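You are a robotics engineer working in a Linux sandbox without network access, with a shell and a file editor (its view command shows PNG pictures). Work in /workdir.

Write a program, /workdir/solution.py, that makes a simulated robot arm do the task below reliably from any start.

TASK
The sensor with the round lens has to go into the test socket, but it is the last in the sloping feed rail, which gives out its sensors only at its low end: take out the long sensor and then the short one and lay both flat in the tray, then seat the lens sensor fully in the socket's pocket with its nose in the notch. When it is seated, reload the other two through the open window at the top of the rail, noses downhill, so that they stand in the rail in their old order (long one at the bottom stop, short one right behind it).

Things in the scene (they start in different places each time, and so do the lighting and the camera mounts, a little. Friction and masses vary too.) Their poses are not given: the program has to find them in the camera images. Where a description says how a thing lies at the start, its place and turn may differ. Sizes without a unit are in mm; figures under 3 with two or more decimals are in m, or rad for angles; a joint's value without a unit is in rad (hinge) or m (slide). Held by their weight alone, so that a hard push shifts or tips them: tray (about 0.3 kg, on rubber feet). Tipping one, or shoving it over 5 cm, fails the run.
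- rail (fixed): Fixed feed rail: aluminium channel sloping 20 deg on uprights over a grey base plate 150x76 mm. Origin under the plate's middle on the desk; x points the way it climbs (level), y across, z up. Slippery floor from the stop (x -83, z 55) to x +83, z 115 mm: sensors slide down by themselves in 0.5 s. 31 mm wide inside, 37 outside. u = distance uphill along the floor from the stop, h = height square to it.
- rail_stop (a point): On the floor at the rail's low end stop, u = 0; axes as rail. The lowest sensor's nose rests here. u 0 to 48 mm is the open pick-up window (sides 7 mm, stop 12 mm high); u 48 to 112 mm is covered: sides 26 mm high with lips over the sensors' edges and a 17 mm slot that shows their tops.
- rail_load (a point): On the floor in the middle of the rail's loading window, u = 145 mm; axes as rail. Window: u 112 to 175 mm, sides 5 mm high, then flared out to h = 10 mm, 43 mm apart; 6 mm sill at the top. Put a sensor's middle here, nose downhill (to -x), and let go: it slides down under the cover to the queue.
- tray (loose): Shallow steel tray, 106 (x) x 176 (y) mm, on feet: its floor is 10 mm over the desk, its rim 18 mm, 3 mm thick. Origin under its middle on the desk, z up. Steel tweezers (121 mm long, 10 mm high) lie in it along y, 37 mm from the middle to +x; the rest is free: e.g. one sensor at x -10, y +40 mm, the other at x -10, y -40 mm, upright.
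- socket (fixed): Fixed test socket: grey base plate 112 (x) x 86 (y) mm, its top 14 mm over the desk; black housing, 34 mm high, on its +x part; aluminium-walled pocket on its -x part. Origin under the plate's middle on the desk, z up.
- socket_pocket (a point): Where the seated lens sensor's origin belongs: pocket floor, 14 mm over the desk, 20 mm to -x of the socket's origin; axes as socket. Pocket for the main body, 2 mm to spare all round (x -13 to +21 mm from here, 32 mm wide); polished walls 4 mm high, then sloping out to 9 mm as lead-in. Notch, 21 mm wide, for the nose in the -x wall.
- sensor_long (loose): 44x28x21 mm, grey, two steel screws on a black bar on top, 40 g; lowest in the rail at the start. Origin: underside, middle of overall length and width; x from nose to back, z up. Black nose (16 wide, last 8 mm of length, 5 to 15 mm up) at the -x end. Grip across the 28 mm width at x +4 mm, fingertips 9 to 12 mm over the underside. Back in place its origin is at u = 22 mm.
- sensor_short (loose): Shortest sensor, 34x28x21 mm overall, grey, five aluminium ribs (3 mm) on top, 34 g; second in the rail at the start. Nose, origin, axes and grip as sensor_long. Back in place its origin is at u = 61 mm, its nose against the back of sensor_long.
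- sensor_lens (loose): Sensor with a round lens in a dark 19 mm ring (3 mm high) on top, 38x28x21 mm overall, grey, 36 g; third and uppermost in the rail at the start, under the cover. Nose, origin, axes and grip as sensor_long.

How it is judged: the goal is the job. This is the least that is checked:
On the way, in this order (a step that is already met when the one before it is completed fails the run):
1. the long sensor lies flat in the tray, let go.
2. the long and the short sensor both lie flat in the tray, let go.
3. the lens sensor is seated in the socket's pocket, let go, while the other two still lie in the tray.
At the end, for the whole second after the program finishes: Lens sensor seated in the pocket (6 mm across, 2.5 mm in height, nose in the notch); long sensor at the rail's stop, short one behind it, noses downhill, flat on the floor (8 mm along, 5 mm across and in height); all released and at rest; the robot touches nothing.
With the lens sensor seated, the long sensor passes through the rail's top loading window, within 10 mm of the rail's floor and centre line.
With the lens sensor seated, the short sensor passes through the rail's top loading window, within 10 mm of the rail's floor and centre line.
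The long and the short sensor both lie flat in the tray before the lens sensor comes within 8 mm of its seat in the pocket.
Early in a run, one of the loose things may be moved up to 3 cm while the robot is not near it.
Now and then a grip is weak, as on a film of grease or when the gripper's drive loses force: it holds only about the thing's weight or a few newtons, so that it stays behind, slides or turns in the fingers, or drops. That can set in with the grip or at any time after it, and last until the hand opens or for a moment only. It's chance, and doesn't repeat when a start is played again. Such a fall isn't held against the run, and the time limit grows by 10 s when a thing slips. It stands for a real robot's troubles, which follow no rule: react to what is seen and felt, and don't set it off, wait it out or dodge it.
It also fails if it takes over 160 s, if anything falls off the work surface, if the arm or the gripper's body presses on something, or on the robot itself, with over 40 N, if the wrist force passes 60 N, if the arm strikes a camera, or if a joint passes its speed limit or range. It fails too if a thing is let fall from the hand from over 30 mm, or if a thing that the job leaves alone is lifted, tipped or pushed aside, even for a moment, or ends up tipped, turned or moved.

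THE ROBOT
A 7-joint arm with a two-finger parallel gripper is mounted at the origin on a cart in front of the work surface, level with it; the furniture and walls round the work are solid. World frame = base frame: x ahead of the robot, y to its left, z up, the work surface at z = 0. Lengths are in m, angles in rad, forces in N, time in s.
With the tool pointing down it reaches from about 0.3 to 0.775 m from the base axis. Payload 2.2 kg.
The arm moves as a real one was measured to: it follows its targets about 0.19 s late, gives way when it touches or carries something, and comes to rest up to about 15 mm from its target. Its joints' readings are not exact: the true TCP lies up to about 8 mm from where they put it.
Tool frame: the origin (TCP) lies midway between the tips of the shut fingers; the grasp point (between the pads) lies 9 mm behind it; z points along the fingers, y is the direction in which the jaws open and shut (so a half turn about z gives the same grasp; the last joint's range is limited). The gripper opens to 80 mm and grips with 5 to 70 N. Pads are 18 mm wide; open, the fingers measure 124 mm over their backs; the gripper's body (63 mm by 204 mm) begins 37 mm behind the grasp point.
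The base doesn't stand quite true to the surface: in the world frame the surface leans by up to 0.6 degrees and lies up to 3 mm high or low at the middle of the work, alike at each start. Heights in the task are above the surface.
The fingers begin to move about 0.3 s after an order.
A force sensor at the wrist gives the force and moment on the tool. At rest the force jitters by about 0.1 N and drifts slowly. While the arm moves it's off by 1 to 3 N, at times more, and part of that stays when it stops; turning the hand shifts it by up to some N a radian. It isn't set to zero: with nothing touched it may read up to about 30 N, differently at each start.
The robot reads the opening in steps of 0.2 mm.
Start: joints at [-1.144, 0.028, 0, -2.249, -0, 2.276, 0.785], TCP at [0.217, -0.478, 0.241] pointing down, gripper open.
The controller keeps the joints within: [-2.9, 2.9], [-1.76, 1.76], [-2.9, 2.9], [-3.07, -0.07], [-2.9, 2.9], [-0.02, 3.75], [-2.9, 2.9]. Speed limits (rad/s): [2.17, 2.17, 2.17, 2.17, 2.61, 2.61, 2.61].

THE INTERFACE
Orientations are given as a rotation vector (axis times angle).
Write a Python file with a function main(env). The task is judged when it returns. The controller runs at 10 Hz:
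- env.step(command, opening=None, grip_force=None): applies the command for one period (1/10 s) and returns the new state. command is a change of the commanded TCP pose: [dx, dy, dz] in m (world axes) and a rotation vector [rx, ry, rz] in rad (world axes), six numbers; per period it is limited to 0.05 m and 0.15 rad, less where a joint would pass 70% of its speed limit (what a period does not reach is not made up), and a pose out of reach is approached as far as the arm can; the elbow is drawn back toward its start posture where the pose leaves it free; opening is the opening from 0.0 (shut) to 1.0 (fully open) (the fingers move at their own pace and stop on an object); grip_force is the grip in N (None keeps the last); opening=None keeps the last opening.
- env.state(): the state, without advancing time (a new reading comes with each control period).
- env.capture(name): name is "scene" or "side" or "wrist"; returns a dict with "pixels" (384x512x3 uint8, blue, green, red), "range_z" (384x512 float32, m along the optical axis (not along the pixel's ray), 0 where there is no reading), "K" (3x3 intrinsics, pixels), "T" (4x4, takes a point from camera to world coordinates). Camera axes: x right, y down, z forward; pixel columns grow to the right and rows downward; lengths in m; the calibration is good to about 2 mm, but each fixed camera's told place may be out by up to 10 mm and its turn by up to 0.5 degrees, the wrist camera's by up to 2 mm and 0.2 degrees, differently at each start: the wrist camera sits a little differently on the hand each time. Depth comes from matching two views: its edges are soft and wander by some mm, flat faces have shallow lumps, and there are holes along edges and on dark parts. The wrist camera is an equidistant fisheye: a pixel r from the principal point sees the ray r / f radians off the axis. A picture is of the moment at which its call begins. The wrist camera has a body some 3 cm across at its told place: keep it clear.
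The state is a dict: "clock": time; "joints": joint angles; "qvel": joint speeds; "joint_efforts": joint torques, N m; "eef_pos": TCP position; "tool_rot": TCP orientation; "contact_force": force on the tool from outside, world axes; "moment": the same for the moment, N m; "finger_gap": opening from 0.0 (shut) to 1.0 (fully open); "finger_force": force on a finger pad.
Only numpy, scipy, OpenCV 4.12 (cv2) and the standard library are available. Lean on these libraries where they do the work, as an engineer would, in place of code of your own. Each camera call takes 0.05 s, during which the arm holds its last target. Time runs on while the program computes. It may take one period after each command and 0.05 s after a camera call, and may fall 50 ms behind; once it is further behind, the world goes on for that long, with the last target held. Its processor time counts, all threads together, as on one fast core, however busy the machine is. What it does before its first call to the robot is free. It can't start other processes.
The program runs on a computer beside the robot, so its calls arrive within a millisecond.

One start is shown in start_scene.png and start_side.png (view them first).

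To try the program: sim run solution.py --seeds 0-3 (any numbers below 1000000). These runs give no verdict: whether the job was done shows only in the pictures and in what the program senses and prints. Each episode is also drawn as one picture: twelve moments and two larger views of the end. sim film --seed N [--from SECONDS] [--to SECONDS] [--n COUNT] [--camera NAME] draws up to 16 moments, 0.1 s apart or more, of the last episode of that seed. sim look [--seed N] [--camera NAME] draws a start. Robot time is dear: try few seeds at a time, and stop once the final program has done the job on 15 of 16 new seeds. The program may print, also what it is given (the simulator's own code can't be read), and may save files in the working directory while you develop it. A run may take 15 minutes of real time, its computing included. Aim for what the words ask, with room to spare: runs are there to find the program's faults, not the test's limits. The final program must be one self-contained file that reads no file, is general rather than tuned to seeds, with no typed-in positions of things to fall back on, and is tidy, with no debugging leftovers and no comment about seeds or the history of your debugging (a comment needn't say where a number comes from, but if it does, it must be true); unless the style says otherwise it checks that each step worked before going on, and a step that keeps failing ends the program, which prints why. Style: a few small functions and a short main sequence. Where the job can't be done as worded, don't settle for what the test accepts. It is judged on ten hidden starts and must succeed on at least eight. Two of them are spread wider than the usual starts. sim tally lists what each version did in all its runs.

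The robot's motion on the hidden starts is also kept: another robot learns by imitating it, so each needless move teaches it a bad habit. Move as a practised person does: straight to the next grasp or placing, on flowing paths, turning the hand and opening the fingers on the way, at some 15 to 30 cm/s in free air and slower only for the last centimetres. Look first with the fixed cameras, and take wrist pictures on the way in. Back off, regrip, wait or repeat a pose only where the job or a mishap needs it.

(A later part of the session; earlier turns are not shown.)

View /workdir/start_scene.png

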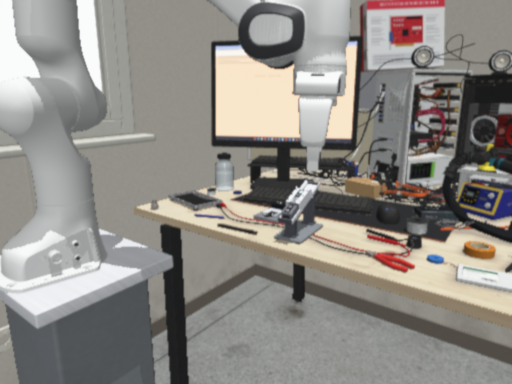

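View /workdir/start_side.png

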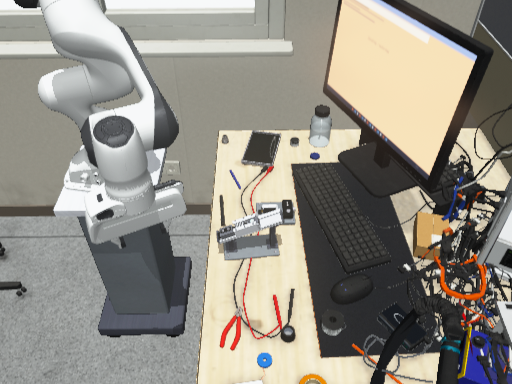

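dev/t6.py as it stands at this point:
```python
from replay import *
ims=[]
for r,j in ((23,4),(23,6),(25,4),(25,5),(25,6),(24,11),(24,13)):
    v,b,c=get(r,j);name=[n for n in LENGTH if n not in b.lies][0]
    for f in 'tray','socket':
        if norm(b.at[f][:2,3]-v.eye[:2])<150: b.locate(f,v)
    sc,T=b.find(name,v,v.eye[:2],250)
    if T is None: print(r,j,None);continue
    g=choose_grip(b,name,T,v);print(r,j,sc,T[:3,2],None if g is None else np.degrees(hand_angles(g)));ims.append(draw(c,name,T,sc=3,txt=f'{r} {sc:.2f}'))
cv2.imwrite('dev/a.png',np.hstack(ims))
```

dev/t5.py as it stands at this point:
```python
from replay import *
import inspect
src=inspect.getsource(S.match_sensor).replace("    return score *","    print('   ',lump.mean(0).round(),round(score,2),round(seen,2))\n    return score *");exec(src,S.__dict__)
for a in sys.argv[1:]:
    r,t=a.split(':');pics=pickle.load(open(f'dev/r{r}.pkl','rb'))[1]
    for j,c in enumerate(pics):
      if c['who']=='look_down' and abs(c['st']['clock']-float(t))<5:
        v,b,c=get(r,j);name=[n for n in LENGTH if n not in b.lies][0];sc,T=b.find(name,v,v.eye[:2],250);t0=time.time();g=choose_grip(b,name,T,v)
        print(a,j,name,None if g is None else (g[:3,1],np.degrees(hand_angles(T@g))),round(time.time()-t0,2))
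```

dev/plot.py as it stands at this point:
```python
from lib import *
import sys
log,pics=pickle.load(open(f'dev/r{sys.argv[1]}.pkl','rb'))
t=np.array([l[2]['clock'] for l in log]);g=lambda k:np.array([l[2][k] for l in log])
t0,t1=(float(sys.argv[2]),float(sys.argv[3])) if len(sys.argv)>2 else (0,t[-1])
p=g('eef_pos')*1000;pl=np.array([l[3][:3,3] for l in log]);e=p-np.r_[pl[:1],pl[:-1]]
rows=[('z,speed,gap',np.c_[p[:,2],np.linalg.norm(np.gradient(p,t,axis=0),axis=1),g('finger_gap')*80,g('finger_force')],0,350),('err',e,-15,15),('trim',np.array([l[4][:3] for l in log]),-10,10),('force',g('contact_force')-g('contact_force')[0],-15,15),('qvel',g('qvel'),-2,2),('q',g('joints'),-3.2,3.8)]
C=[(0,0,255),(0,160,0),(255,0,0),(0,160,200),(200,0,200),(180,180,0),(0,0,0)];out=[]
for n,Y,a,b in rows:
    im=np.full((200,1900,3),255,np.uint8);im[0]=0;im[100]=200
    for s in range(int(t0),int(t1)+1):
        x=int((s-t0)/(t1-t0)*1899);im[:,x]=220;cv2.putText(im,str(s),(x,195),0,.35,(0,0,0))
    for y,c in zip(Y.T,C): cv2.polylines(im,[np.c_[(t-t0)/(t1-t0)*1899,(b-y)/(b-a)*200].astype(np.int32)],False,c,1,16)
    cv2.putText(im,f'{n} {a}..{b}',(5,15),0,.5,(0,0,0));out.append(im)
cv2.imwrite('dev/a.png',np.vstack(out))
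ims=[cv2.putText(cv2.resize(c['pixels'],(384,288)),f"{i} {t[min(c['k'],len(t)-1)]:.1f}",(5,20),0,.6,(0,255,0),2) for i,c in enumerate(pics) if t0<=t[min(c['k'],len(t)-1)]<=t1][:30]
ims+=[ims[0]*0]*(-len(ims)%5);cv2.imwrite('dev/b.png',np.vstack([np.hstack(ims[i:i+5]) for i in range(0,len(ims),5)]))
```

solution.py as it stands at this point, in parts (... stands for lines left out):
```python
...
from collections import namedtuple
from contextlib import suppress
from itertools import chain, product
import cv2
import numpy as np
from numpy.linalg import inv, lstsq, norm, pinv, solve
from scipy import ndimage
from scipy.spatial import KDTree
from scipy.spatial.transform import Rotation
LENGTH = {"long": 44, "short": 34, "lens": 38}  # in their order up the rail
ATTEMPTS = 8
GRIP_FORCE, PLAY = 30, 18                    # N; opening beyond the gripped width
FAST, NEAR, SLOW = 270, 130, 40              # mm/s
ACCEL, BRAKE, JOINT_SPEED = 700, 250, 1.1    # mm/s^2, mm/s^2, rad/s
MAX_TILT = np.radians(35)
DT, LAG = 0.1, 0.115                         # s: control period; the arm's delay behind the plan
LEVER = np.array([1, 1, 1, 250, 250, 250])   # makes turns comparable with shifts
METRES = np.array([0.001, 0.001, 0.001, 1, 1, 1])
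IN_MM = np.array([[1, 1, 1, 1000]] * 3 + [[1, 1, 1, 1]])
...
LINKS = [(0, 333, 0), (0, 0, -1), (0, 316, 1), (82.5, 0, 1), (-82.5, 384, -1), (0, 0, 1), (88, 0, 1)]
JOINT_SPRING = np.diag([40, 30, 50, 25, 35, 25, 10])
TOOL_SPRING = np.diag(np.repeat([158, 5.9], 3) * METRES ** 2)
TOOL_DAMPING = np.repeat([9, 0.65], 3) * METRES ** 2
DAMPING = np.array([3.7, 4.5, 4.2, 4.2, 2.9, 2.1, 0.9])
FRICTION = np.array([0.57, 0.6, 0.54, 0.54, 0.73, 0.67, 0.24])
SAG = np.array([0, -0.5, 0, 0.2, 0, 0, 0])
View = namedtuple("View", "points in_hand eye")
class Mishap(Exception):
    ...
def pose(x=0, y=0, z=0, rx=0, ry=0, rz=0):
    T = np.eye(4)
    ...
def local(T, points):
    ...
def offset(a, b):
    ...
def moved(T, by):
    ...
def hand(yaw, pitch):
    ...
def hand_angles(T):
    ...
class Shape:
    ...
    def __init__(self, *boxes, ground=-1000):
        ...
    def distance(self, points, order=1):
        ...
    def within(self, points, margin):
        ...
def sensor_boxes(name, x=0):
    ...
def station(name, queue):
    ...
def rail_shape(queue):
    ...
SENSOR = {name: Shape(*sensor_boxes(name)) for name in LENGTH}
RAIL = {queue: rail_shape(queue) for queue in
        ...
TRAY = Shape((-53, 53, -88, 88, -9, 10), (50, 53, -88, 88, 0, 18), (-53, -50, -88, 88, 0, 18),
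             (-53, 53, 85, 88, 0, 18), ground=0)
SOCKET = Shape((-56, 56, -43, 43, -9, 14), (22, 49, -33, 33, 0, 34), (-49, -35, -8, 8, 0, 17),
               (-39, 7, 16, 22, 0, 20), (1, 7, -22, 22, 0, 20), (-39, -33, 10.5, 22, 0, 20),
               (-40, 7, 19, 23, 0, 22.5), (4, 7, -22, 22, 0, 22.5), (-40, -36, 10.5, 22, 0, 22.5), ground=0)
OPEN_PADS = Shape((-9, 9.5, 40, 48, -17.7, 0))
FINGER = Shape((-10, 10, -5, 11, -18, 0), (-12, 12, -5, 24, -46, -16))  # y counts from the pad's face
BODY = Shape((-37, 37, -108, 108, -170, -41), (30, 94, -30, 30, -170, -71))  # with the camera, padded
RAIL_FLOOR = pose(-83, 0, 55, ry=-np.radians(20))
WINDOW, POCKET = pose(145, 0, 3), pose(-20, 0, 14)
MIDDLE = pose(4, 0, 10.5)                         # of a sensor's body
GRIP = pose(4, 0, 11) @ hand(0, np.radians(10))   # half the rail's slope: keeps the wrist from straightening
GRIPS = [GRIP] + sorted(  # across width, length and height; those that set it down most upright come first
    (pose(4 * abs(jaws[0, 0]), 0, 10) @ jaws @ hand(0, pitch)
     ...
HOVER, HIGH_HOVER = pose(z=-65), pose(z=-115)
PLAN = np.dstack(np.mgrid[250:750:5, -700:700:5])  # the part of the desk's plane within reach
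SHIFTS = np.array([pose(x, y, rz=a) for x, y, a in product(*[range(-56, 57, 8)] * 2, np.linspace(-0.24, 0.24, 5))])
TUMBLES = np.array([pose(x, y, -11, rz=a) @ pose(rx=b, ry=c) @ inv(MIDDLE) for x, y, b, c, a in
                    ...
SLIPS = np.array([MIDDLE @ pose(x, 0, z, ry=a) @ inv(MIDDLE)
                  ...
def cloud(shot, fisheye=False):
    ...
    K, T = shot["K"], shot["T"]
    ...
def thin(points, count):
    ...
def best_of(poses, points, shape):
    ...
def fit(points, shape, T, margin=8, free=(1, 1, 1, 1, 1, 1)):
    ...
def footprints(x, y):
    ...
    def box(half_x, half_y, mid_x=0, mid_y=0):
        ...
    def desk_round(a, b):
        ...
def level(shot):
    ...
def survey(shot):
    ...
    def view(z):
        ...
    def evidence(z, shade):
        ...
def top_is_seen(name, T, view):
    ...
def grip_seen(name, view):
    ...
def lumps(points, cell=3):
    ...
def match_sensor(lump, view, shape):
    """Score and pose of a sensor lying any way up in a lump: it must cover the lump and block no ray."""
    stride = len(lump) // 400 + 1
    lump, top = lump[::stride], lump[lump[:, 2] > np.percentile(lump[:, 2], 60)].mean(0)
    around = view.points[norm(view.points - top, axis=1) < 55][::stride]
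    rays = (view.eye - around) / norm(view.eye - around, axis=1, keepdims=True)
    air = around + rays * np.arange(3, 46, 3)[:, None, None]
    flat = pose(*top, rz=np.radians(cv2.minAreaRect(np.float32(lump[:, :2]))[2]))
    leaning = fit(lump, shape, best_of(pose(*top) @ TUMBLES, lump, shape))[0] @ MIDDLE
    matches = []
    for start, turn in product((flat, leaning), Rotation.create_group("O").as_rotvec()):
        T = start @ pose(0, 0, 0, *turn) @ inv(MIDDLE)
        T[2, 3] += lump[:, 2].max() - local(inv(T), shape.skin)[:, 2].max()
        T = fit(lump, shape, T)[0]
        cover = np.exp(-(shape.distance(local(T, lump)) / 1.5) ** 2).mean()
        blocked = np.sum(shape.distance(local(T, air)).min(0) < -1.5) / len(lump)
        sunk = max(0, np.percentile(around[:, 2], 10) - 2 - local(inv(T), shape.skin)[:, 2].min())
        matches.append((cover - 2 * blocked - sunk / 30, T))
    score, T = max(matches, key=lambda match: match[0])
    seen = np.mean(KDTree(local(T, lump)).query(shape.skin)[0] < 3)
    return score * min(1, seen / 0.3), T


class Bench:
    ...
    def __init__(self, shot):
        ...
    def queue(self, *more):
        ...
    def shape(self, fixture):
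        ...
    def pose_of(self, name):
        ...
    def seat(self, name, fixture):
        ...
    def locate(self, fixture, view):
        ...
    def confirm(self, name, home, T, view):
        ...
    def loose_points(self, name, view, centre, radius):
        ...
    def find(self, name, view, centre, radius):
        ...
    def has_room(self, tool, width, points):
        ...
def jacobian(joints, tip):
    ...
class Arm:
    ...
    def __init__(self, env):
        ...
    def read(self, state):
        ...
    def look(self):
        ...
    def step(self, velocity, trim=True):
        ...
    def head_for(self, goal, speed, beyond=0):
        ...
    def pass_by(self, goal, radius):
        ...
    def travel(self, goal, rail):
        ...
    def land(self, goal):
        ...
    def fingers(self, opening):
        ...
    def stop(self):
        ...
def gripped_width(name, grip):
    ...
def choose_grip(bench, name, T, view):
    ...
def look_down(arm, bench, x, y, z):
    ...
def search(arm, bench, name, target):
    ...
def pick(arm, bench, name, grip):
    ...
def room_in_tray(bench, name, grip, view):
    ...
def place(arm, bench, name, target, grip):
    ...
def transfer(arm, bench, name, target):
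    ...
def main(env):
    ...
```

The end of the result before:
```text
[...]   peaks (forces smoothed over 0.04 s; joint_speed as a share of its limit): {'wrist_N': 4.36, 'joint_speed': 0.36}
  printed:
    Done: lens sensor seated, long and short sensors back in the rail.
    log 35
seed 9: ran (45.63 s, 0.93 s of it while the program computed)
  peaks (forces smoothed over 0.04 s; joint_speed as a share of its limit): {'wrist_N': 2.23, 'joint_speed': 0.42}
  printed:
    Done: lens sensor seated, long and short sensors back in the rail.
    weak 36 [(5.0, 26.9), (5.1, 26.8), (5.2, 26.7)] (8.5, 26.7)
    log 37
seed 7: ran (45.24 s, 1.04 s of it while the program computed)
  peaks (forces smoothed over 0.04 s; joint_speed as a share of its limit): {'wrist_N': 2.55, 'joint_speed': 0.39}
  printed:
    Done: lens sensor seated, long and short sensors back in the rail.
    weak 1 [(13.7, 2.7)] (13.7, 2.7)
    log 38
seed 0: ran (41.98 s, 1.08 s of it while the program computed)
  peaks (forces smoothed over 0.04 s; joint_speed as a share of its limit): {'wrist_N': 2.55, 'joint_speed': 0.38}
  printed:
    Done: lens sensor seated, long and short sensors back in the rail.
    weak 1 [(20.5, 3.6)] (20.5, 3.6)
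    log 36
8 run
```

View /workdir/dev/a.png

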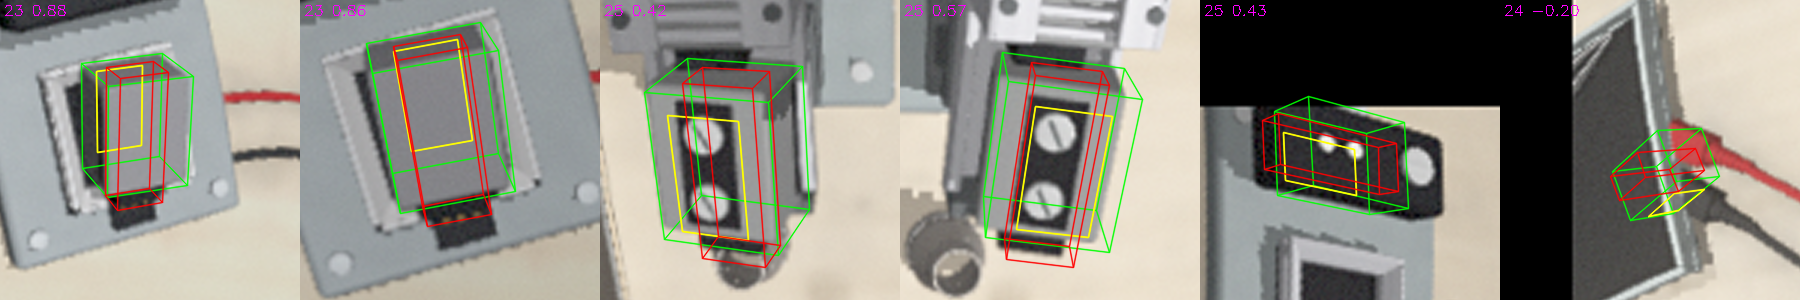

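```bash
cd /workdir; sed -i 's/sunk = max(0, np.percentile(around\[:, 2\], 10) - 2/sunk = max(0, ground - 2/; s/^    matches = \[\]$/    matches, ground = [], min(np.percentile(around[:, 2], 10), 20)/' solution.py; OMP_NUM_THREADS=1 python3 dev/t6.py;  OMP_NUM_THREADS=1 python3 dev/t5.py 25:8; python3 dev/plot.py 31; cat dev/r31.txt; grep -h -A3 socket dev/r3[1-8].txt | grep land; cat solution.py
```

View /workdir/dev/a.png

```text
23 4 0.8793261443767124 [ 0.25  0.07 -0.97] [ 90. 150.]
23 6 0.8639995593193438 [ 0.27  0.08 -0.96] [  0. 130.]
25 4 0.8756137449725884 [-0.2   0.25  0.95] [ 0. 10.]
25 5 0.8285796605195488 [-0.21  0.19  0.96] [ 0. 10.]
25 6 0.42912292168266264 [ 0.02  0.03 -1.  ] [   0. -160.]
24 11 -0.19873650197873174 [-0.95 -0.32 -0.02] None
24 13 None
    [420. 173.  91.] 0.88 0.48
    [471. -93.  22.] 0.04 0.28
    [522. -97.  40.] 0.64 0.15
25:8 4 long (array([ 0., -1.,  0.]), array([-8.81, -3.77])) 0.01
    [419. 181.  93.] 0.83 0.36
25:8 5 long (array([ 0., -1.,  0.]), array([-7.83, -3.78])) 0.01
    [439. 163.  29.] 0.45 0.21
    [ 522. -118.   40.] 0.47 0.28
    [522. 185. 114.] 0.68 0.11
    [544. 159.  45.] 0.51 0.24
25:8 6 long (array([-0., -1., -0.]), array([85.74, 18.21])) 0.02
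2.8 rail [-11.2   6.7   5.9  -0.8  -0.4  -1.7] 0.99
    confirm long rail True 
    land 1.2 [ 0.8 -0.  -2.   0.   0.1 -0. ]
6.2 tray [  0.4 -29.2   4.2  -0.3  -0.3   4.9] 0.91
    held [ 0.5 -0.5 -0.7] 1.0
    land 1.6 [-0.6 -0.3 -0.3 -0.  -0.   0.1]
    confirm long tray True [ 0.5  0.8 -0.   0.  -0.  -1.8]
9.9 rail [ 0.4  0.1  0.8 -0.1  0.1  0. ] 0.98
    confirm short rail True 
    land 1.3 [ 0.1 -0.6 -1.1 -0.  -0.   0. ]
13.2 tray [ 0.2 -0.9 -0.4 -0.   0.1  0. ] 0.88
    held [-0.6 -0.9  0.6] 1.0
    land 1.5 [-0.3 -0.6 -1.   0.1  0.1  0. ]
    confirm short tray True [ 0.5 -0.2 -0.  -0.  -0.  -1.4]
16.7 rail [-0.1  0.4 -0.1 -0.1  0.  -0.2] 0.99
    confirm lens rail True 
    land 1.4 [-0.5  0.2 -1.1 -0.  -0.1 -0. ]
20.9 socket [-5.6  3.4  4.2 -0.3 -0.6  0.7] 0.96
    held [-0.1 -0.4 -0.1] 0.99
    land 1.3 [-0.4  0.4 -0.8  0.1  0.1  0.3]
    confirm lens socket True 
24.2 tray [-0.   1.9  0.7 -0.  -0.1  0.1] 0.85
    confirm long tray True [-0.  -3.6  0.   0.   0.   2.3]
    land 1.4 [-0.6 -0.3 -0.7  0.  -0.   0.1]
27.7 rail [ 0.8  0.1  0.4 -0.6  0.1 -0.1] 0.97
    held [-0.6 -2.8 -1. ] 1.0
    land 1.2 [-0.4 -0.6 -1.8  0.1 -0.  -0.1]
    confirm long rail True 
31.4 tray [ 0.1 -2.  -0.7 -0.   0.1 -0. ] 0.88
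    confirm short tray True [ 0.5 -1.  -0.   0.   0.   2.4]
    land 1.4 [-0.4 -0.6 -1.1  0.1  0.1 -0. ]
34.8 rail [ 0.1 -0.7  0.1  0.2  0.   0.3] 0.97
    held [-0.9 -2.4 -0.2] 1.0
    land 1.3 [-0.4 -0.2 -1.8 -0.1 -0.1  0. ]
    confirm short rail True 
Done: lens sensor seated, long and short sensors back in the rail.
    land 1.3 [-0.4  0.4 -0.8  0.1  0.1  0.3]
    land 1.4 [-0.6 -0.3 -0.7  0.  -0.   0.1]
    land 1.3 [ 0.1 -1.1 -1.5  0.1  0.1  0.1]
    land 1.3 [-0.5  0.9 -0.9 -0.1  0.   0.1]
    land 1.3 [-0.2 -1.3 -0.9  0.1  0.1 -0. ]
    land 1.3 [-0.4 -0.9 -1.1 -0.  -0.  -0.1]
    land 1.4 [ 0.4 -1.  -1.6 -0.   0.1 -0. ]
    land 1.4 [ 0.2 -0.8 -1.3  0.   0.1  0. ]
    land 1.3 [-0.6  0.2 -1.6 -0.   0.   0.2]
    land 1.3 [-0.3 -0.4 -1.   0.   0.   0. ]
    land 1.3 [-1.1  0.5 -1.6 -0.   0.1  0.3]
    land 1.3 [-0.6  0.6 -1.   0.  -0.   0.2]
    land 1.5 [-0.5  0.1 -0.2  0.1  0.   0.1]
    land 1.4 [ 0.   1.5 -0.9 -0.1  0.   0.1]
    land 1.4 [ 0.  -1.1 -1.8  0.   0.1  0. ]
    land 1.4 [-0.5  0.6 -0.9 -0.1 -0.   0. ]
"""Unload a feed rail, seat its last sensor in the test socket and reload the other two.

The side camera finds the fixtures roughly; box models fitted to wrist depth pictures place
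everything exactly on the way in. A sensor that slips is looked for, laid upright in the tray
if it needs a new grip, and taken again. Lengths are in mm and poses are 4x4 matrices.
"""
from collections import namedtuple
from contextlib import suppress
from itertools import chain, product

import cv2
import numpy as np
from numpy.linalg import inv, lstsq, norm, pinv, solve
from scipy import ndimage
from scipy.spatial import KDTree
from scipy.spatial.transform import Rotation

LENGTH = {"long": 44, "short": 34, "lens": 38}  # in their order up the rail
ATTEMPTS = 8
GRIP_FORCE, PLAY = 30, 18                    # N; opening beyond the gripped width
FAST, NEAR, SLOW = 270, 130, 40              # mm/s
ACCEL, BRAKE, JOINT_SPEED = 700, 250, 1.1    # mm/s^2, mm/s^2, rad/s
MAX_TILT = np.radians(35)
DT, LAG = 0.1, 0.115                         # s: control period; the arm's delay behind the plan
LEVER = np.array([1, 1, 1, 250, 250, 250])   # makes turns comparable with shifts
METRES = np.array([0.001, 0.001, 0.001, 1, 1, 1])
IN_MM = np.array([[1, 1, 1, 1000]] * 3 + [[1, 1, 1, 1]])

# The arm: links (a, d, twist in quarter turns), then the springs and losses of its servo in SI units.
LINKS = [(0, 333, 0), (0, 0, -1), (0, 316, 1), (82.5, 0, 1), (-82.5, 384, -1), (0, 0, 1), (88, 0, 1)]
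JOINT_SPRING = np.diag([40, 30, 50, 25, 35, 25, 10])
TOOL_SPRING = np.diag(np.repeat([158, 5.9], 3) * METRES ** 2)
TOOL_DAMPING = np.repeat([9, 0.65], 3) * METRES ** 2
DAMPING = np.array([3.7, 4.5, 4.2, 4.2, 2.9, 2.1, 0.9])
FRICTION = np.array([0.57, 0.6, 0.54, 0.54, 0.73, 0.67, 0.24])
SAG = np.array([0, -0.5, 0, 0.2, 0, 0, 0])

View = namedtuple("View", "points in_hand eye")


class Mishap(Exception):
    """A step did not work."""


# ---------------------------------------------------------------- geometry

def pose(x=0, y=0, z=0, rx=0, ry=0, rz=0):
    T = np.eye(4)
    T[:3, :3], T[:3, 3] = Rotation.from_rotvec([rx, ry, rz]).as_matrix(), (x, y, z)
    return T


def local(T, points):
    return (points - T[..., None, :3, 3]) @ T[..., :3, :3]


def offset(a, b):
    """Shift and turn, in world axes, from pose b to pose a."""
    return np.r_[a[:3, 3] - b[:3, 3], Rotation.from_matrix(a[:3, :3] @ b[:3, :3].T).as_rotvec()]


def moved(T, by):
    out = pose(0, 0, 0, *by[3:]) @ T
    out[:3, 3] = T[:3, 3] + by[:3]
    return out


def hand(yaw, pitch):
    """A tool pointing down, turned by yaw and pitched about the line of its jaws."""
    return pose(rz=yaw) @ pose(ry=pitch) @ pose(rx=np.pi)


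def hand_angles(T):
    """Inverse of hand(), with the yaw in the turn that the last joint covers."""
    return (np.arctan2(T[0, 1], -T[1, 1]) + 2.5) % (2 * np.pi) - 2.5, np.arctan2(-T[2, 0], -T[2, 2])


class Shape:
    """Union of boxes (x0, x1, y0, y1, z0, z1) and their mirror images in y, as a signed distance grid."""

    def __init__(self, *boxes, ground=-1000):
        boxes = np.reshape(boxes, (-1, 3, 2))
        boxes = np.r_[boxes, boxes * [[1], [-1], [1]]]
        self.low, self.high = boxes.min((0, 2)), boxes.max((0, 2))
        grid = np.ogrid[tuple(map(slice, self.low - 20, self.high + 21))]
        self.field = grid[2] - ground
        for box in boxes:
            x, y, z = (abs(g - span.mean()) - np.ptp(span) / 2 for g, span in zip(grid, box))
            outside = np.sqrt(x.clip(0) ** 2 + y.clip(0) ** 2 + z.clip(0) ** 2)
            self.field = np.minimum(self.field, outside + np.maximum(np.maximum(x, y), z).clip(None, 0))
        self.skin = np.argwhere(abs(self.field) <= 0.5)[::7] + self.low - 20

    def distance(self, points, order=1):
        index = np.moveaxis(points - self.low + 20, -1, 0)
        return ndimage.map_coordinates(self.field, index, order=order, mode="nearest")

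    def within(self, points, margin):
        return ((points > self.low - margin) & (points < self.high + margin)).all(-1)


def sensor_boxes(name, x=0):
    nose, back = x - LENGTH[name] / 2, x + LENGTH[name] / 2
    return [(nose + 8, back, -14, 14, 0, 21), (nose + 12, back - 4, -8, 8, 0, 23), (nose, back, -8, 8, 5, 15)]


def station(name, queue):
    """How far from the stop a queued sensor's middle rests."""
    return sum(LENGTH[ahead] for ahead in queue[:queue.index(name)]) + LENGTH[name] / 2


def rail_shape(queue):
    """The channel with these sensors in it, in the frame of its floor at the stop."""
    return Shape((-4, 179, -18.5, 18.5, -15, 0), (-4, 0, -18.5, 18.5, -9, 12), (0, 48, 15.5, 18.5, -9, 7),
                 (48, 112, 8.5, 18.5, 15, 27), (48, 112, 15.5, 18.5, -9, 27), (112, 179, 15.5, 20, -9, 6),
                 (112, 179, 19, 22.5, -9, 9.5), (175, 179, -22.5, 22.5, -9, 6),
                 *(box for name in queue for box in sensor_boxes(name, station(name, queue))))


SENSOR = {name: Shape(*sensor_boxes(name)) for name in LENGTH}
RAIL = {queue: rail_shape(queue) for queue in
        [("long", "short", "lens"), ("short", "lens"), ("lens",), (), ("long",), ("long", "short")]}
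TRAY = Shape((-53, 53, -88, 88, -9, 10), (50, 53, -88, 88, 0, 18), (-53, -50, -88, 88, 0, 18),
             (-53, 53, 85, 88, 0, 18), ground=0)
SOCKET = Shape((-56, 56, -43, 43, -9, 14), (22, 49, -33, 33, 0, 34), (-49, -35, -8, 8, 0, 17),
               (-39, 7, 16, 22, 0, 20), (1, 7, -22, 22, 0, 20), (-39, -33, 10.5, 22, 0, 20),
               (-40, 7, 19, 23, 0, 22.5), (4, 7, -22, 22, 0, 22.5), (-40, -36, 10.5, 22, 0, 22.5), ground=0)
OPEN_PADS = Shape((-9, 9.5, 40, 48, -17.7, 0))
FINGER = Shape((-10, 10, -5, 11, -18, 0), (-12, 12, -5, 24, -46, -16))  # y counts from the pad's face
BODY = Shape((-37, 37, -108, 108, -170, -41), (30, 94, -30, 30, -170, -71))  # with the camera, padded

RAIL_FLOOR = pose(-83, 0, 55, ry=-np.radians(20))
WINDOW, POCKET = pose(145, 0, 3), pose(-20, 0, 14)
MIDDLE = pose(4, 0, 10.5)                         # of a sensor's body
GRIP = pose(4, 0, 11) @ hand(0, np.radians(10))   # half the rail's slope: keeps the wrist from straightening
GRIPS = [GRIP] + sorted(  # across width, length and height; those that set it down most upright come first
    (pose(4 * abs(jaws[0, 0]), 0, 10) @ jaws @ hand(0, pitch)
     for jaws in [pose(rz=a) for a in np.radians([0, 90, -90, 180])] + [pose(rx=a) for a in np.radians([90, -90])]
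     for pitch in np.radians(range(-170, 181, 10))),
    key=lambda grip: np.arccos(-grip[2, 2].clip(-1, 1)) + grip[1, 1] / 5 + 2 * abs(grip[2, 1])
    + abs(grip[1, 1]) * max(0, grip[2, 2]))
HOVER, HIGH_HOVER = pose(z=-65), pose(z=-115)
PLAN = np.dstack(np.mgrid[250:750:5, -700:700:5])  # the part of the desk's plane within reach
SHIFTS = np.array([pose(x, y, rz=a) for x, y, a in product(*[range(-56, 57, 8)] * 2, np.linspace(-0.24, 0.24, 5))])
TUMBLES = np.array([pose(x, y, -11, rz=a) @ pose(rx=b, ry=c) @ inv(MIDDLE) for x, y, b, c, a in
                    product((-5, 0, 5), (-5, 0, 5), (-0.5, 0, 0.5), (-0.5, 0, 0.5), np.arange(0, 3.1, 0.26))])
SLIPS = np.array([MIDDLE @ pose(x, 0, z, ry=a) @ inv(MIDDLE)
                  for x, z, a in product(range(-16, 17, 4), (-6, -3, 0, 3), np.linspace(-0.9, 0.9, 13))])


# ---------------------------------------------------------------- seeing

def cloud(shot, fisheye=False):
    """World point of every pixel; NaN where there is no reading."""
    K, T = shot["K"], shot["T"]
    y, x = np.float32((np.mgrid[:384, :512] - K[1::-1, 2, None, None]) / K[0, 0])
    depth = spread = np.where(shot["range_z"] > 0, shot["range_z"], np.nan)
    if fisheye:
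        angle = np.hypot(x, y) + 1e-9
        spread = depth * np.tan(angle) / angle
    return cv2.transform(np.dstack([x * spread, y * spread, depth]), T[:3] * 1000)


def thin(points, count):
    return points[::len(points) // count + 1]


def best_of(poses, points, shape):
    """The pose at which the shape lies closest to the points."""
    return poses[abs(shape.distance(local(poses, thin(points, 400)), 0)).clip(2, 7).sum(1).argmin()]


def fit(points, shape, T, margin=8, free=(1, 1, 1, 1, 1, 1)):
    """Refine a shape's pose by robust Gauss-Newton steps; also gives the share of points that agree."""
    points = thin(points[shape.within(local(T, points), margin)], 2000)
    for scale in np.geomspace(5, 1.5, 14):
        p = local(T, points)
        miss = shape.distance(p)
        normal = np.stack([shape.distance(p + e) - shape.distance(p - e) for e in np.eye(3) / 2], 1)
        weight = 1 / (1 + (miss / scale) ** 2)
        A = np.c_[normal, np.cross(p, normal)] * free * weight[:, None]
        T = T @ pose(*1.5 * solve(A.T @ A + np.diag(LEVER), A.T @ (miss * weight)))
    return T, np.sum(abs(miss) < 2) / max(len(miss), 150)


def footprints(x, y):
    """Per fixture, patches of its plan view as (mask, height, range of brightness over the desk's)."""
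    def box(half_x, half_y, mid_x=0, mid_y=0):
        return (abs(x - mid_x) < half_x) & (abs(y - mid_y) < half_y)

    def desk_round(a, b):
        return [(box(a + 18, b + 18) & side, 0, (0.52, 9)) for side in (x > a + 3, x < -a - 3, abs(y) > b + 3)]

    return {"rail": [(box(20, 16, mid), h, (0, 9)) for mid, h in ((-68, 78), (-28, 100), (2, 110), (58, 110))]
            + [(box(75, 38), 8, (0, 0.8)), desk_round(57, 38)[2]],
            "socket": [(box(14, 30, 32), 31, (0, 0.5)), (box(36, 43, -20), 16, (0.25, 9)),
                       (box(56, 43) & ~box(56, 30, 10), 14, (0, 0.85))] + desk_round(56, 43),
            "tray": [(box(50, 43, 0, mid), 13, (0, 0.5)) for mid in (-43, 43)] + desk_round(53, 88)}


def level(shot):
    """A fixed camera's desk plane, its points with z taken from that plane, and brightness over the desk's."""
    points, red = cloud(shot), shot["pixels"][..., 2]
    terms = np.dstack([points[..., :2], np.ones(red.shape)])
    near = (abs(points[..., 2]) < 25) & ((points[..., :2] > PLAN[0, 0]) & (points[..., :2] < PLAN[-1, -1])).all(2)
    desk = near = near & (red > np.median(red[near]))
    for band in (8, 5, 4, 4):
        plane = lstsq(terms[desk], points[desk, 2], rcond=None)[0]
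        desk = near & (abs(points[..., 2] - terms @ plane) < band)
    points[..., 2] -= terms @ plane
    return plane, points, np.float32(red / np.median(red[desk]))


def survey(shot):
    """Rough poses of rail, socket and tray from their footprints, and points of all else that stands up."""
    plane, points, brightness = level(shot)

    def view(z):
        rays = local(shot["T"], np.dstack([PLAN, PLAN @ plane[:2] + plane[2] + z]) / 1000) @ shot["K"].T
        return cv2.split(cv2.remap(np.dstack([points[..., 2], brightness]), np.float32(rays[..., :2] / rays[..., 2:]),
                                   None, cv2.INTER_NEAREST, borderValue=(1000, 0)))

    def evidence(z, shade):
        height, bright = view(z)
        match = np.nan_to_num(np.exp(-0.5 * ((height - z) / (7 + z / 20)) ** 2), nan=0.6)
        match[(bright < shade[0]) | (bright > shade[1])] *= 0.3
        match[(z == 0) & ~(height > -15)] = 0.7          # past the desk's edge
        match[(height > z + 35) & (height < 150)] = 0.45  # hidden by the rail
        return match

    height, bright = view(0)
    desk = cv2.erode(((abs(height) < 8) & (bright > 0.52)).astype(np.uint8), np.ones((7, 7)))
    vacant = ndimage.maximum_filter(cv2.fillConvexPoly(desk, cv2.convexHull(cv2.findNonZero(desk)), 1), 41) > 0
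    x, y = np.mgrid[-130:131:5, -130:131:5]
    yaws = np.radians(np.arange(-60, 61, 6))
    turned = [footprints(x * np.cos(a) + y * np.sin(a), y * np.cos(a) - x * np.sin(a)) for a in yaws]
    found, clutter = {}, (points[..., 2] > 13) & ((points[..., 2] < 60) | (points[..., 0] > 400))  # not the arm
    for name in turned[0]:
        maps = [evidence(z, shade) for _, z, shade in turned[0][name]]
        score = vacant * np.array([np.prod([cv2.filter2D(m, -1, part[0] / part[0].sum()) for m, part
                                            in zip(maps, plan[name])], 0) for plan in turned])
< truncated lines 311-426 >
....points[norm(view.points[:, :2] - centre, axis=1) < radius]
        for fixture, shape in ("rail", RAIL[()]), ("tray", TRAY), ("socket", SOCKET):
            points = points[shape.distance(local(self.at[fixture], points)) > 3]
        u, y, h = local(self.at["rail"], view.points).T  # a sensor caught in the window holds the queue back
        end = np.percentile(np.r_[0, u[(u < 120) & (abs(y) < 6) & (abs(h - 22) < 3)]], 99)
        held_back = pose(max(0, end - sum(LENGTH[other] for other in self.queue())))
        for other in self.lies.keys() - {name}:
            shift, margin = (held_back, 3) if other in self.queue() else (pose(), 7)
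            points = points[SENSOR[other].distance(local(self.pose_of(other) @ shift, points)) > margin]
        return points[local(self.at["rail"] @ inv(RAIL_FLOOR), points)[:, 2] > 12]

    def find(self, name, view, centre, radius):
        """Score and pose of the best match for a sensor among the things that were not there at the start."""
        new = [lump for lump in lumps(self.loose_points(name, view, centre, radius))
               if np.sum(norm(self.clutter - lump.mean(0), axis=1) < 22) < 8]
        return max((match_sensor(lump, view, SENSOR[name]) for lump in new), key=lambda match: match[0], default=(0, None))

    def has_room(self, tool, width, points):
        """Whether the open hand can come in to this pose, past the points, the rail and tall things."""
        bearing = np.arctan2(tool[1, 3], tool[0, 3])
        outward, sideways, _ = local(pose(rz=bearing), tool[None, :3, 2])[0]
        last_joint = np.pi / 4 + bearing - hand_angles(tool)[0] - 2 * sideways  # roughly
        stretch = norm((tool @ pose(z=-300))[:3, 3] - (0, 0, 333))
        if abs(last_joint) > 2.75 or stretch > 760 or outward > 0.33:  # pointing outward would straighten the wrist
            return False
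        tall = local(tool, thin(self.clutter[self.clutter[:, 2] > 60], 10000))
        if np.sum((norm(tall[:, :2], axis=1) < 90) & (abs(tall[:, 2] + 320) < 170)) > 3:  # the arm's wrist
            return False
        p = np.r_[tall, local(tool, thin(points, 15000)), local(inv(self.at["rail"]) @ tool, RAIL[()].skin)]
        p = p[BODY.within(p, (0, 0, 42))] + np.outer((0, 15, 35, 60, 90), (0, 0, 1))[:, None]
        beside = np.dstack([p[..., 0], abs(p[..., 1]) - (width + PLAY) / 2, p[..., 2]])
        return np.sum((BODY.distance(p, 0) < 0) | (FINGER.distance(beside, 0) < 0)) < 4


# ---------------------------------------------------------------- moving

def jacobian(joints, tip):
    T, columns = np.eye(4), []
    for (a, d, twist), q in zip(LINKS, joints):
        T = T @ pose(a, rx=twist * np.pi / 2) @ pose(z=d, rz=q)
        columns.append(np.r_[np.cross(T[:3, 2], tip - T[:3, 3]), T[:3, 2]])
    return np.transpose(columns)


class Arm:
    """Leads the tool along a smooth planned path, making up for the servo's friction, drag and sag."""

    def __init__(self, env):
        self.env, self.opening, self.holding = env, 28 + PLAY, False
        self.read(env.state())
        self.plan = self.sent = self.tcp
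        self.velocity, self.trim, self.camera_error = np.zeros(6), np.zeros(6), np.zeros(3)
        self.mount = inv(env.capture("wrist")["T"] * IN_MM) @ self.tcp
        self.camera_error = fit(self.look().in_hand, OPEN_PADS, pose(), 3, (1, 1, 1, 0, 0, 0))[0][:3, 3]

    def read(self, state):
        self.state, self.gap = state, state["finger_gap"] * 80
        self.tcp = pose(*state["eef_pos"] * 1000, *state["tool_rot"])
        self.jacobian = jacobian(state["joints"], self.tcp[:3, 3])

    def look(self):
        """Wrist depth points, thinned on flat faces; those at the hand are set apart, in the tool frame."""
        shot = self.env.capture("wrist")
        points, eye, tool = cloud(shot, fisheye=True), shot["T"][:3, 3] * 1000, shot["T"] * IN_MM @ self.mount
        reach = norm(points - np.float32(eye), axis=2)
        slope = np.hypot(*np.gradient(reach)) / reach * shot["K"][0, 0]
        keep = slope > 1.3
        keep[::2, ::2] = True
        points = points[keep & (slope < 6) & (reach < 450)] - tool[:3, :3] @ self.camera_error
        near = local(tool, points)
        at_hand = (abs(near[:, :2]) < (40, 110)).all(1) & (near[:, 2] < (30 if self.holding else 5))
        return View(points[~at_hand], near[at_hand], eye)

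    def step(self, velocity, trim=True):
        J, qvel = self.jacobian, self.state["qvel"]
        error = offset(self.plan, self.tcp) - self.velocity * LAG
        self.trim += trim * error * np.interp(norm(self.velocity * LEVER), [40, 130], [0.15, 0])
        self.velocity, self.plan = velocity, moved(self.plan, velocity * DT)
        rate = qvel + pinv(J) @ (velocity - J @ qvel)
        torque = FRICTION * np.tanh((rate + 6 * pinv(J) @ error) / 0.015) + SAG
        torque += DAMPING * rate + J.T @ (TOOL_DAMPING * velocity)
        target = moved(self.plan, J @ solve(JOINT_SPRING + J.T @ TOOL_SPRING @ J, torque) + self.trim)
        self.read(self.env.step(offset(target, self.sent) * METRES, self.opening / 80, GRIP_FORCE))
        self.sent = target
        if self.holding and self.gap < 12:
            self.holding = False
            raise Mishap("it slipped out of the fingers")

    def head_for(self, goal, speed, beyond=0):
        """One period toward the goal, slow enough to stop `beyond` it; returns the distance left."""
        way = offset(goal, self.plan)
        left = norm(way * LEVER) + 1e-9
        speed = min(speed, np.sqrt(2 * BRAKE * (left + beyond) + (BRAKE * DT) ** 2) - BRAKE * DT)
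        change = way / left * speed - self.velocity
        velocity = self.velocity + change / max(1, norm(change * LEVER) / (ACCEL * DT))
        self.step(velocity / np.clip(abs(pinv(self.jacobian) @ velocity).max() / JOINT_SPEED, 1, 3))
        return norm(offset(goal, self.plan) * LEVER)

    def pass_by(self, goal, radius):
        while self.head_for(goal, NEAR, radius) > radius:
            pass

    def travel(self, goal, rail):
        """Fly to just short of the goal: over the rail where it is in the way, and round the base if near it."""
        share = np.linspace(0.1, 1, 19)
        while norm(offset(goal, self.plan) * LEVER) > 25:
            here, there, z = complex(*self.plan[:2, 3]), complex(*goal[:2, 3]), self.plan[2, 3]
            bow = np.interp(abs(here + there) / 2, [400, 470], [1, 0])
            path = here * (there / here) ** share * bow + (here + (there - here) * share) * (1 - bow)
            tangent = here + (path[0] - here) / share[0]
            x, y, _ = local(rail @ inv(RAIL_FLOOR), np.c_[path.real, path.imag, 0 * share]).T
            safe = np.interp(x, [-200, -100, -10, 120, 220], [30, 125, 165, 165, 30]) - (abs(y) - 75).clip(0)
            safe -= max(0, safe[-1] - goal[2, 3]) * np.exp(-abs(path - path[-1]) / 30)
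            arch = goal[2, 3] + np.interp(abs(path - path[-1]), [0, 40, 100, 250], [0, 14, 10, -70])
            safe = np.maximum(safe, np.minimum(arch, z + abs(path - here)))
            turn = hand_angles(goal)[0] - hand_angles(self.plan)[0]
            aim = pose(rz=np.clip(turn, -2.5, 2.5) - turn) @ goal
            aim[:3, 3] = tangent.real, tangent.imag, max(goal[2, 3], z + ((safe - z) / share).max())
            self.head_for(aim, FAST, 25)

    def land(self, goal):
        """Come down on the goal, creeping the last of the way; returns how far short contact ended it."""
        self.pass_by(goal @ pose(-3, 0, -20), 8)
        free = self.state["contact_force"]
        for _ in range(20):
            self.head_for(goal, SLOW)
            short = norm(offset(goal, self.tcp)[:3])
            pressed = (free - self.state["contact_force"]) @ goal[:3, 2] > 6
            if short < 2.2 or pressed:
                break
        self.plan, self.velocity = self.tcp if pressed else goal, np.zeros(6)
        return short

    def fingers(self, opening):
        """Order the fingers, settle while they get going and wait until they have let go or pressed home."""
        self.opening, self.holding = opening, False
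        for i in range(15):
            self.step(np.zeros(6), trim=0 < i < 4)
            if abs(self.gap - opening) < 10 or (opening == 0 and i > 3 and self.state["finger_force"] > 0):
                return

    def stop(self):
        for _ in range(4):
            self.head_for(self.plan, 0)


# ---------------------------------------------------------------- the job

def gripped_width(name, grip):
    return abs(grip[:3, 1]) @ (LENGTH[name], 28, 24)


def choose_grip(bench, name, T, view):
    """The first grip on a fallen sensor that has room, if need be a little askew; None if there is none."""
    others = view.points[SENSOR[name].distance(local(T, view.points)) > 4]
    askew = (inv(T) @ moved(T @ grip, [0, 0, 0, 0, 0, skew]) for grip in GRIPS for skew in (-0.3, 0.3))
    for grip in chain(GRIPS, askew):
        if -(T @ grip)[2, 2] > np.cos(MAX_TILT) and bench.has_room(T @ grip, gripped_width(name, grip), others):
            return grip


def look_down(arm, bench, x, y, z):
    """Stop with the wrist camera about over a place and take a picture."""
    arm.travel(pose(x, y, z) @ hand(np.clip(hand_angles(arm.plan)[0], -1.4, 1.4), 0) @ pose(-40), bench.at["rail"])
    arm.stop()
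    return arm.look()


def search(arm, bench, name, target):
    """Look round where a sensor was lost until it is found; returns the grip to take it with."""
    (x, y, z), why = arm.tcp[:3, 3], "is nowhere to be seen"
    arm.opening = 60
    for viewpoint in ((x, y, min(z + 70, 180)), (x, y + 100, 180), (x, y - 100, 180)):
        view = look_down(arm, bench, *viewpoint)
        for fixture in "tray", "socket":
            if norm(bench.at[fixture][:2, 3] - view.eye[:2]) < 150:
                with suppress(Mishap):
                    bench.locate(fixture, view)
        if any(bench.confirm(name, home, bench.seat(name, home), view) for home in {"rail", target} - {"tray"}):
            return GRIP
        score, T = bench.find(name, view, (x, y), 250)
        if score > 0.4 and norm(T[:2, 3] - view.eye[:2]) > 75:  # seen at a slant: look from above
            view = look_down(arm, bench, *T[:2, 3], max(150, T[2, 3] + 80))
            score, T = bench.find(name, view, T[:2, 3], 60)
        if score > 0.6:
            grip, why = choose_grip(bench, name, T, view), "lies where the hand has no room"
            in_tray = inv(bench.at["tray"]) @ T
            on_spot = grip is GRIP and (abs(offset(in_tray, bench.spot[name])) < (15, 15, 3, 0.1, 0.1, 0.4)).all()
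            if grip is not None:
                bench.lies[name] = ("tray", in_tray) if on_spot else ("desk", T)
                return grip
    raise Mishap(f"the {name} sensor {why}")


def pick(arm, bench, name, grip):
    home = bench.lies[name][0]
    arm.opening = gripped_width(name, grip) + PLAY
    arm.travel(bench.pose_of(name) @ grip @ (HIGH_HOVER if home == "desk" else HOVER), bench.at["rail"])
    view = arm.look()
    if home != "desk":
        bench.locate(home, view)
    there = bench.confirm(name, home, inv(bench.at[home]) @ bench.pose_of(name), view)
    goal = bench.pose_of(name) @ grip
    del bench.lies[name]
    if not there:
        raise Mishap("it is no longer where it was")
    arm.land(goal)
    arm.fingers(0)
    arm.pass_by(goal @ (HIGH_HOVER if home == "desk" else pose(-14, 0, -60)), 30)
    arm.holding = True


def room_in_tray(bench, name, grip, view):
    """A free pose in the tray for the held sensor, as nearly upright as the hand can tilt."""
    yaw, pitch = hand_angles(grip) if abs(grip[2, 1]) < 0.7 else (0, 0)
    x, wanted, floor = bench.spot[name][:3, 3]
    for turn, y in product((0, 0.8, -0.8, 1.6, -1.6), sorted(range(-55, 56, 11), key=lambda y: abs(y - wanted))):
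        T = hand(yaw + turn, np.clip(pitch, -MAX_TILT, MAX_TILT)) @ inv(grip)
        skin = local(inv(T), SENSOR[name].skin)
        T = pose(*(x, y) - (skin.min(0) + skin.max(0))[:2] / 2, floor - skin[:, 2].min()) @ T
        landing = SENSOR[name].distance(local(bench.at["tray"] @ pose(z=12) @ T, view.points), 0)
        if np.sum(landing < 6) < 10 and bench.has_room(bench.at["tray"] @ T @ grip, gripped_width(name, grip), view.points):
            return T
    raise Mishap("there is no room for it in the tray")


def place(arm, bench, name, target, grip):
    """Put the held sensor in the target, or in the tray if it needs a better grip first."""
    usual = grip is GRIP and abs(arm.gap - 28) < 4
    target = target if usual else "tray"
    release = {"rail": WINDOW, "socket": POCKET @ pose(z=0.5), "tray": bench.spot[name]}[target]
    hover = GRIP @ HOVER if usual else hand(hand_angles(arm.plan)[0] / 2, 0) @ HIGH_HOVER
    arm.travel(bench.at[target] @ release @ hover, bench.at["rail"])
    view = arm.look()
    bench.locate(target, view)
    if usual:
        grip = grip_seen(name, view)
    if target == "tray":
        release = room_in_tray(bench, name, grip, view)
    elif (abs(offset(grip, GRIP)) > (12, 1, 9, 1, 0.3, 1)).any():
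        return place(arm, bench, name, "tray", grip)
    goal = bench.at[target] @ release @ grip
    if not usual:
        arm.travel(goal @ HIGH_HOVER, bench.at["rail"])
    if arm.land(goal) > 6 and target != "tray":
        raise Mishap(f"it does not go into the {target}")
    arm.fingers(arm.gap + PLAY)
    arm.pass_by(goal @ pose(-8, 0, -85), 35)
    if target == "rail":
        arm.pass_by(goal @ pose(-55, 0, -75, ry=-0.2), 35)
    if release[0, 0] < 0.9 or release[2, 2] < 0.96:
        raise Mishap("it could only be laid down askew")
    if not bench.confirm(name, target, release if target == "tray" else bench.seat(name, target), arm.look()):
        raise Mishap(f"it does not lie flat in the {target}")


def transfer(arm, bench, name, target):
    """Bring a sensor to the target, taking it up again after mishaps."""
    grip = GRIP
    for _ in range(ATTEMPTS):
        if not arm.holding:
            grip = GRIP if name in bench.lies else search(arm, bench, name, target)
            if bench.lies[name][0] == target:
                return
        try:
            if not arm.holding:
                pick(arm, bench, name, grip)
            place(arm, bench, name, target, grip)
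        except Mishap as why:
            print(f"{arm.state['clock']:.1f} s, {name} sensor: {why}")
    raise Mishap(f"the {name} sensor could not be brought to the {target}")


def main(env):
    arm = Arm(env)
    try:
        bench = Bench(env.capture("side"))
        transfer(arm, bench, "long", "tray")
        transfer(arm, bench, "short", "tray")
        transfer(arm, bench, "lens", "socket")
        transfer(arm, bench, "long", "rail")
        transfer(arm, bench, "short", "rail")
        print("Done: lens sensor seated, long and short sensors back in the rail.")
    except Mishap as why:
        print("Stopped:", why)
    arm.holding = False
    arm.stop()
```

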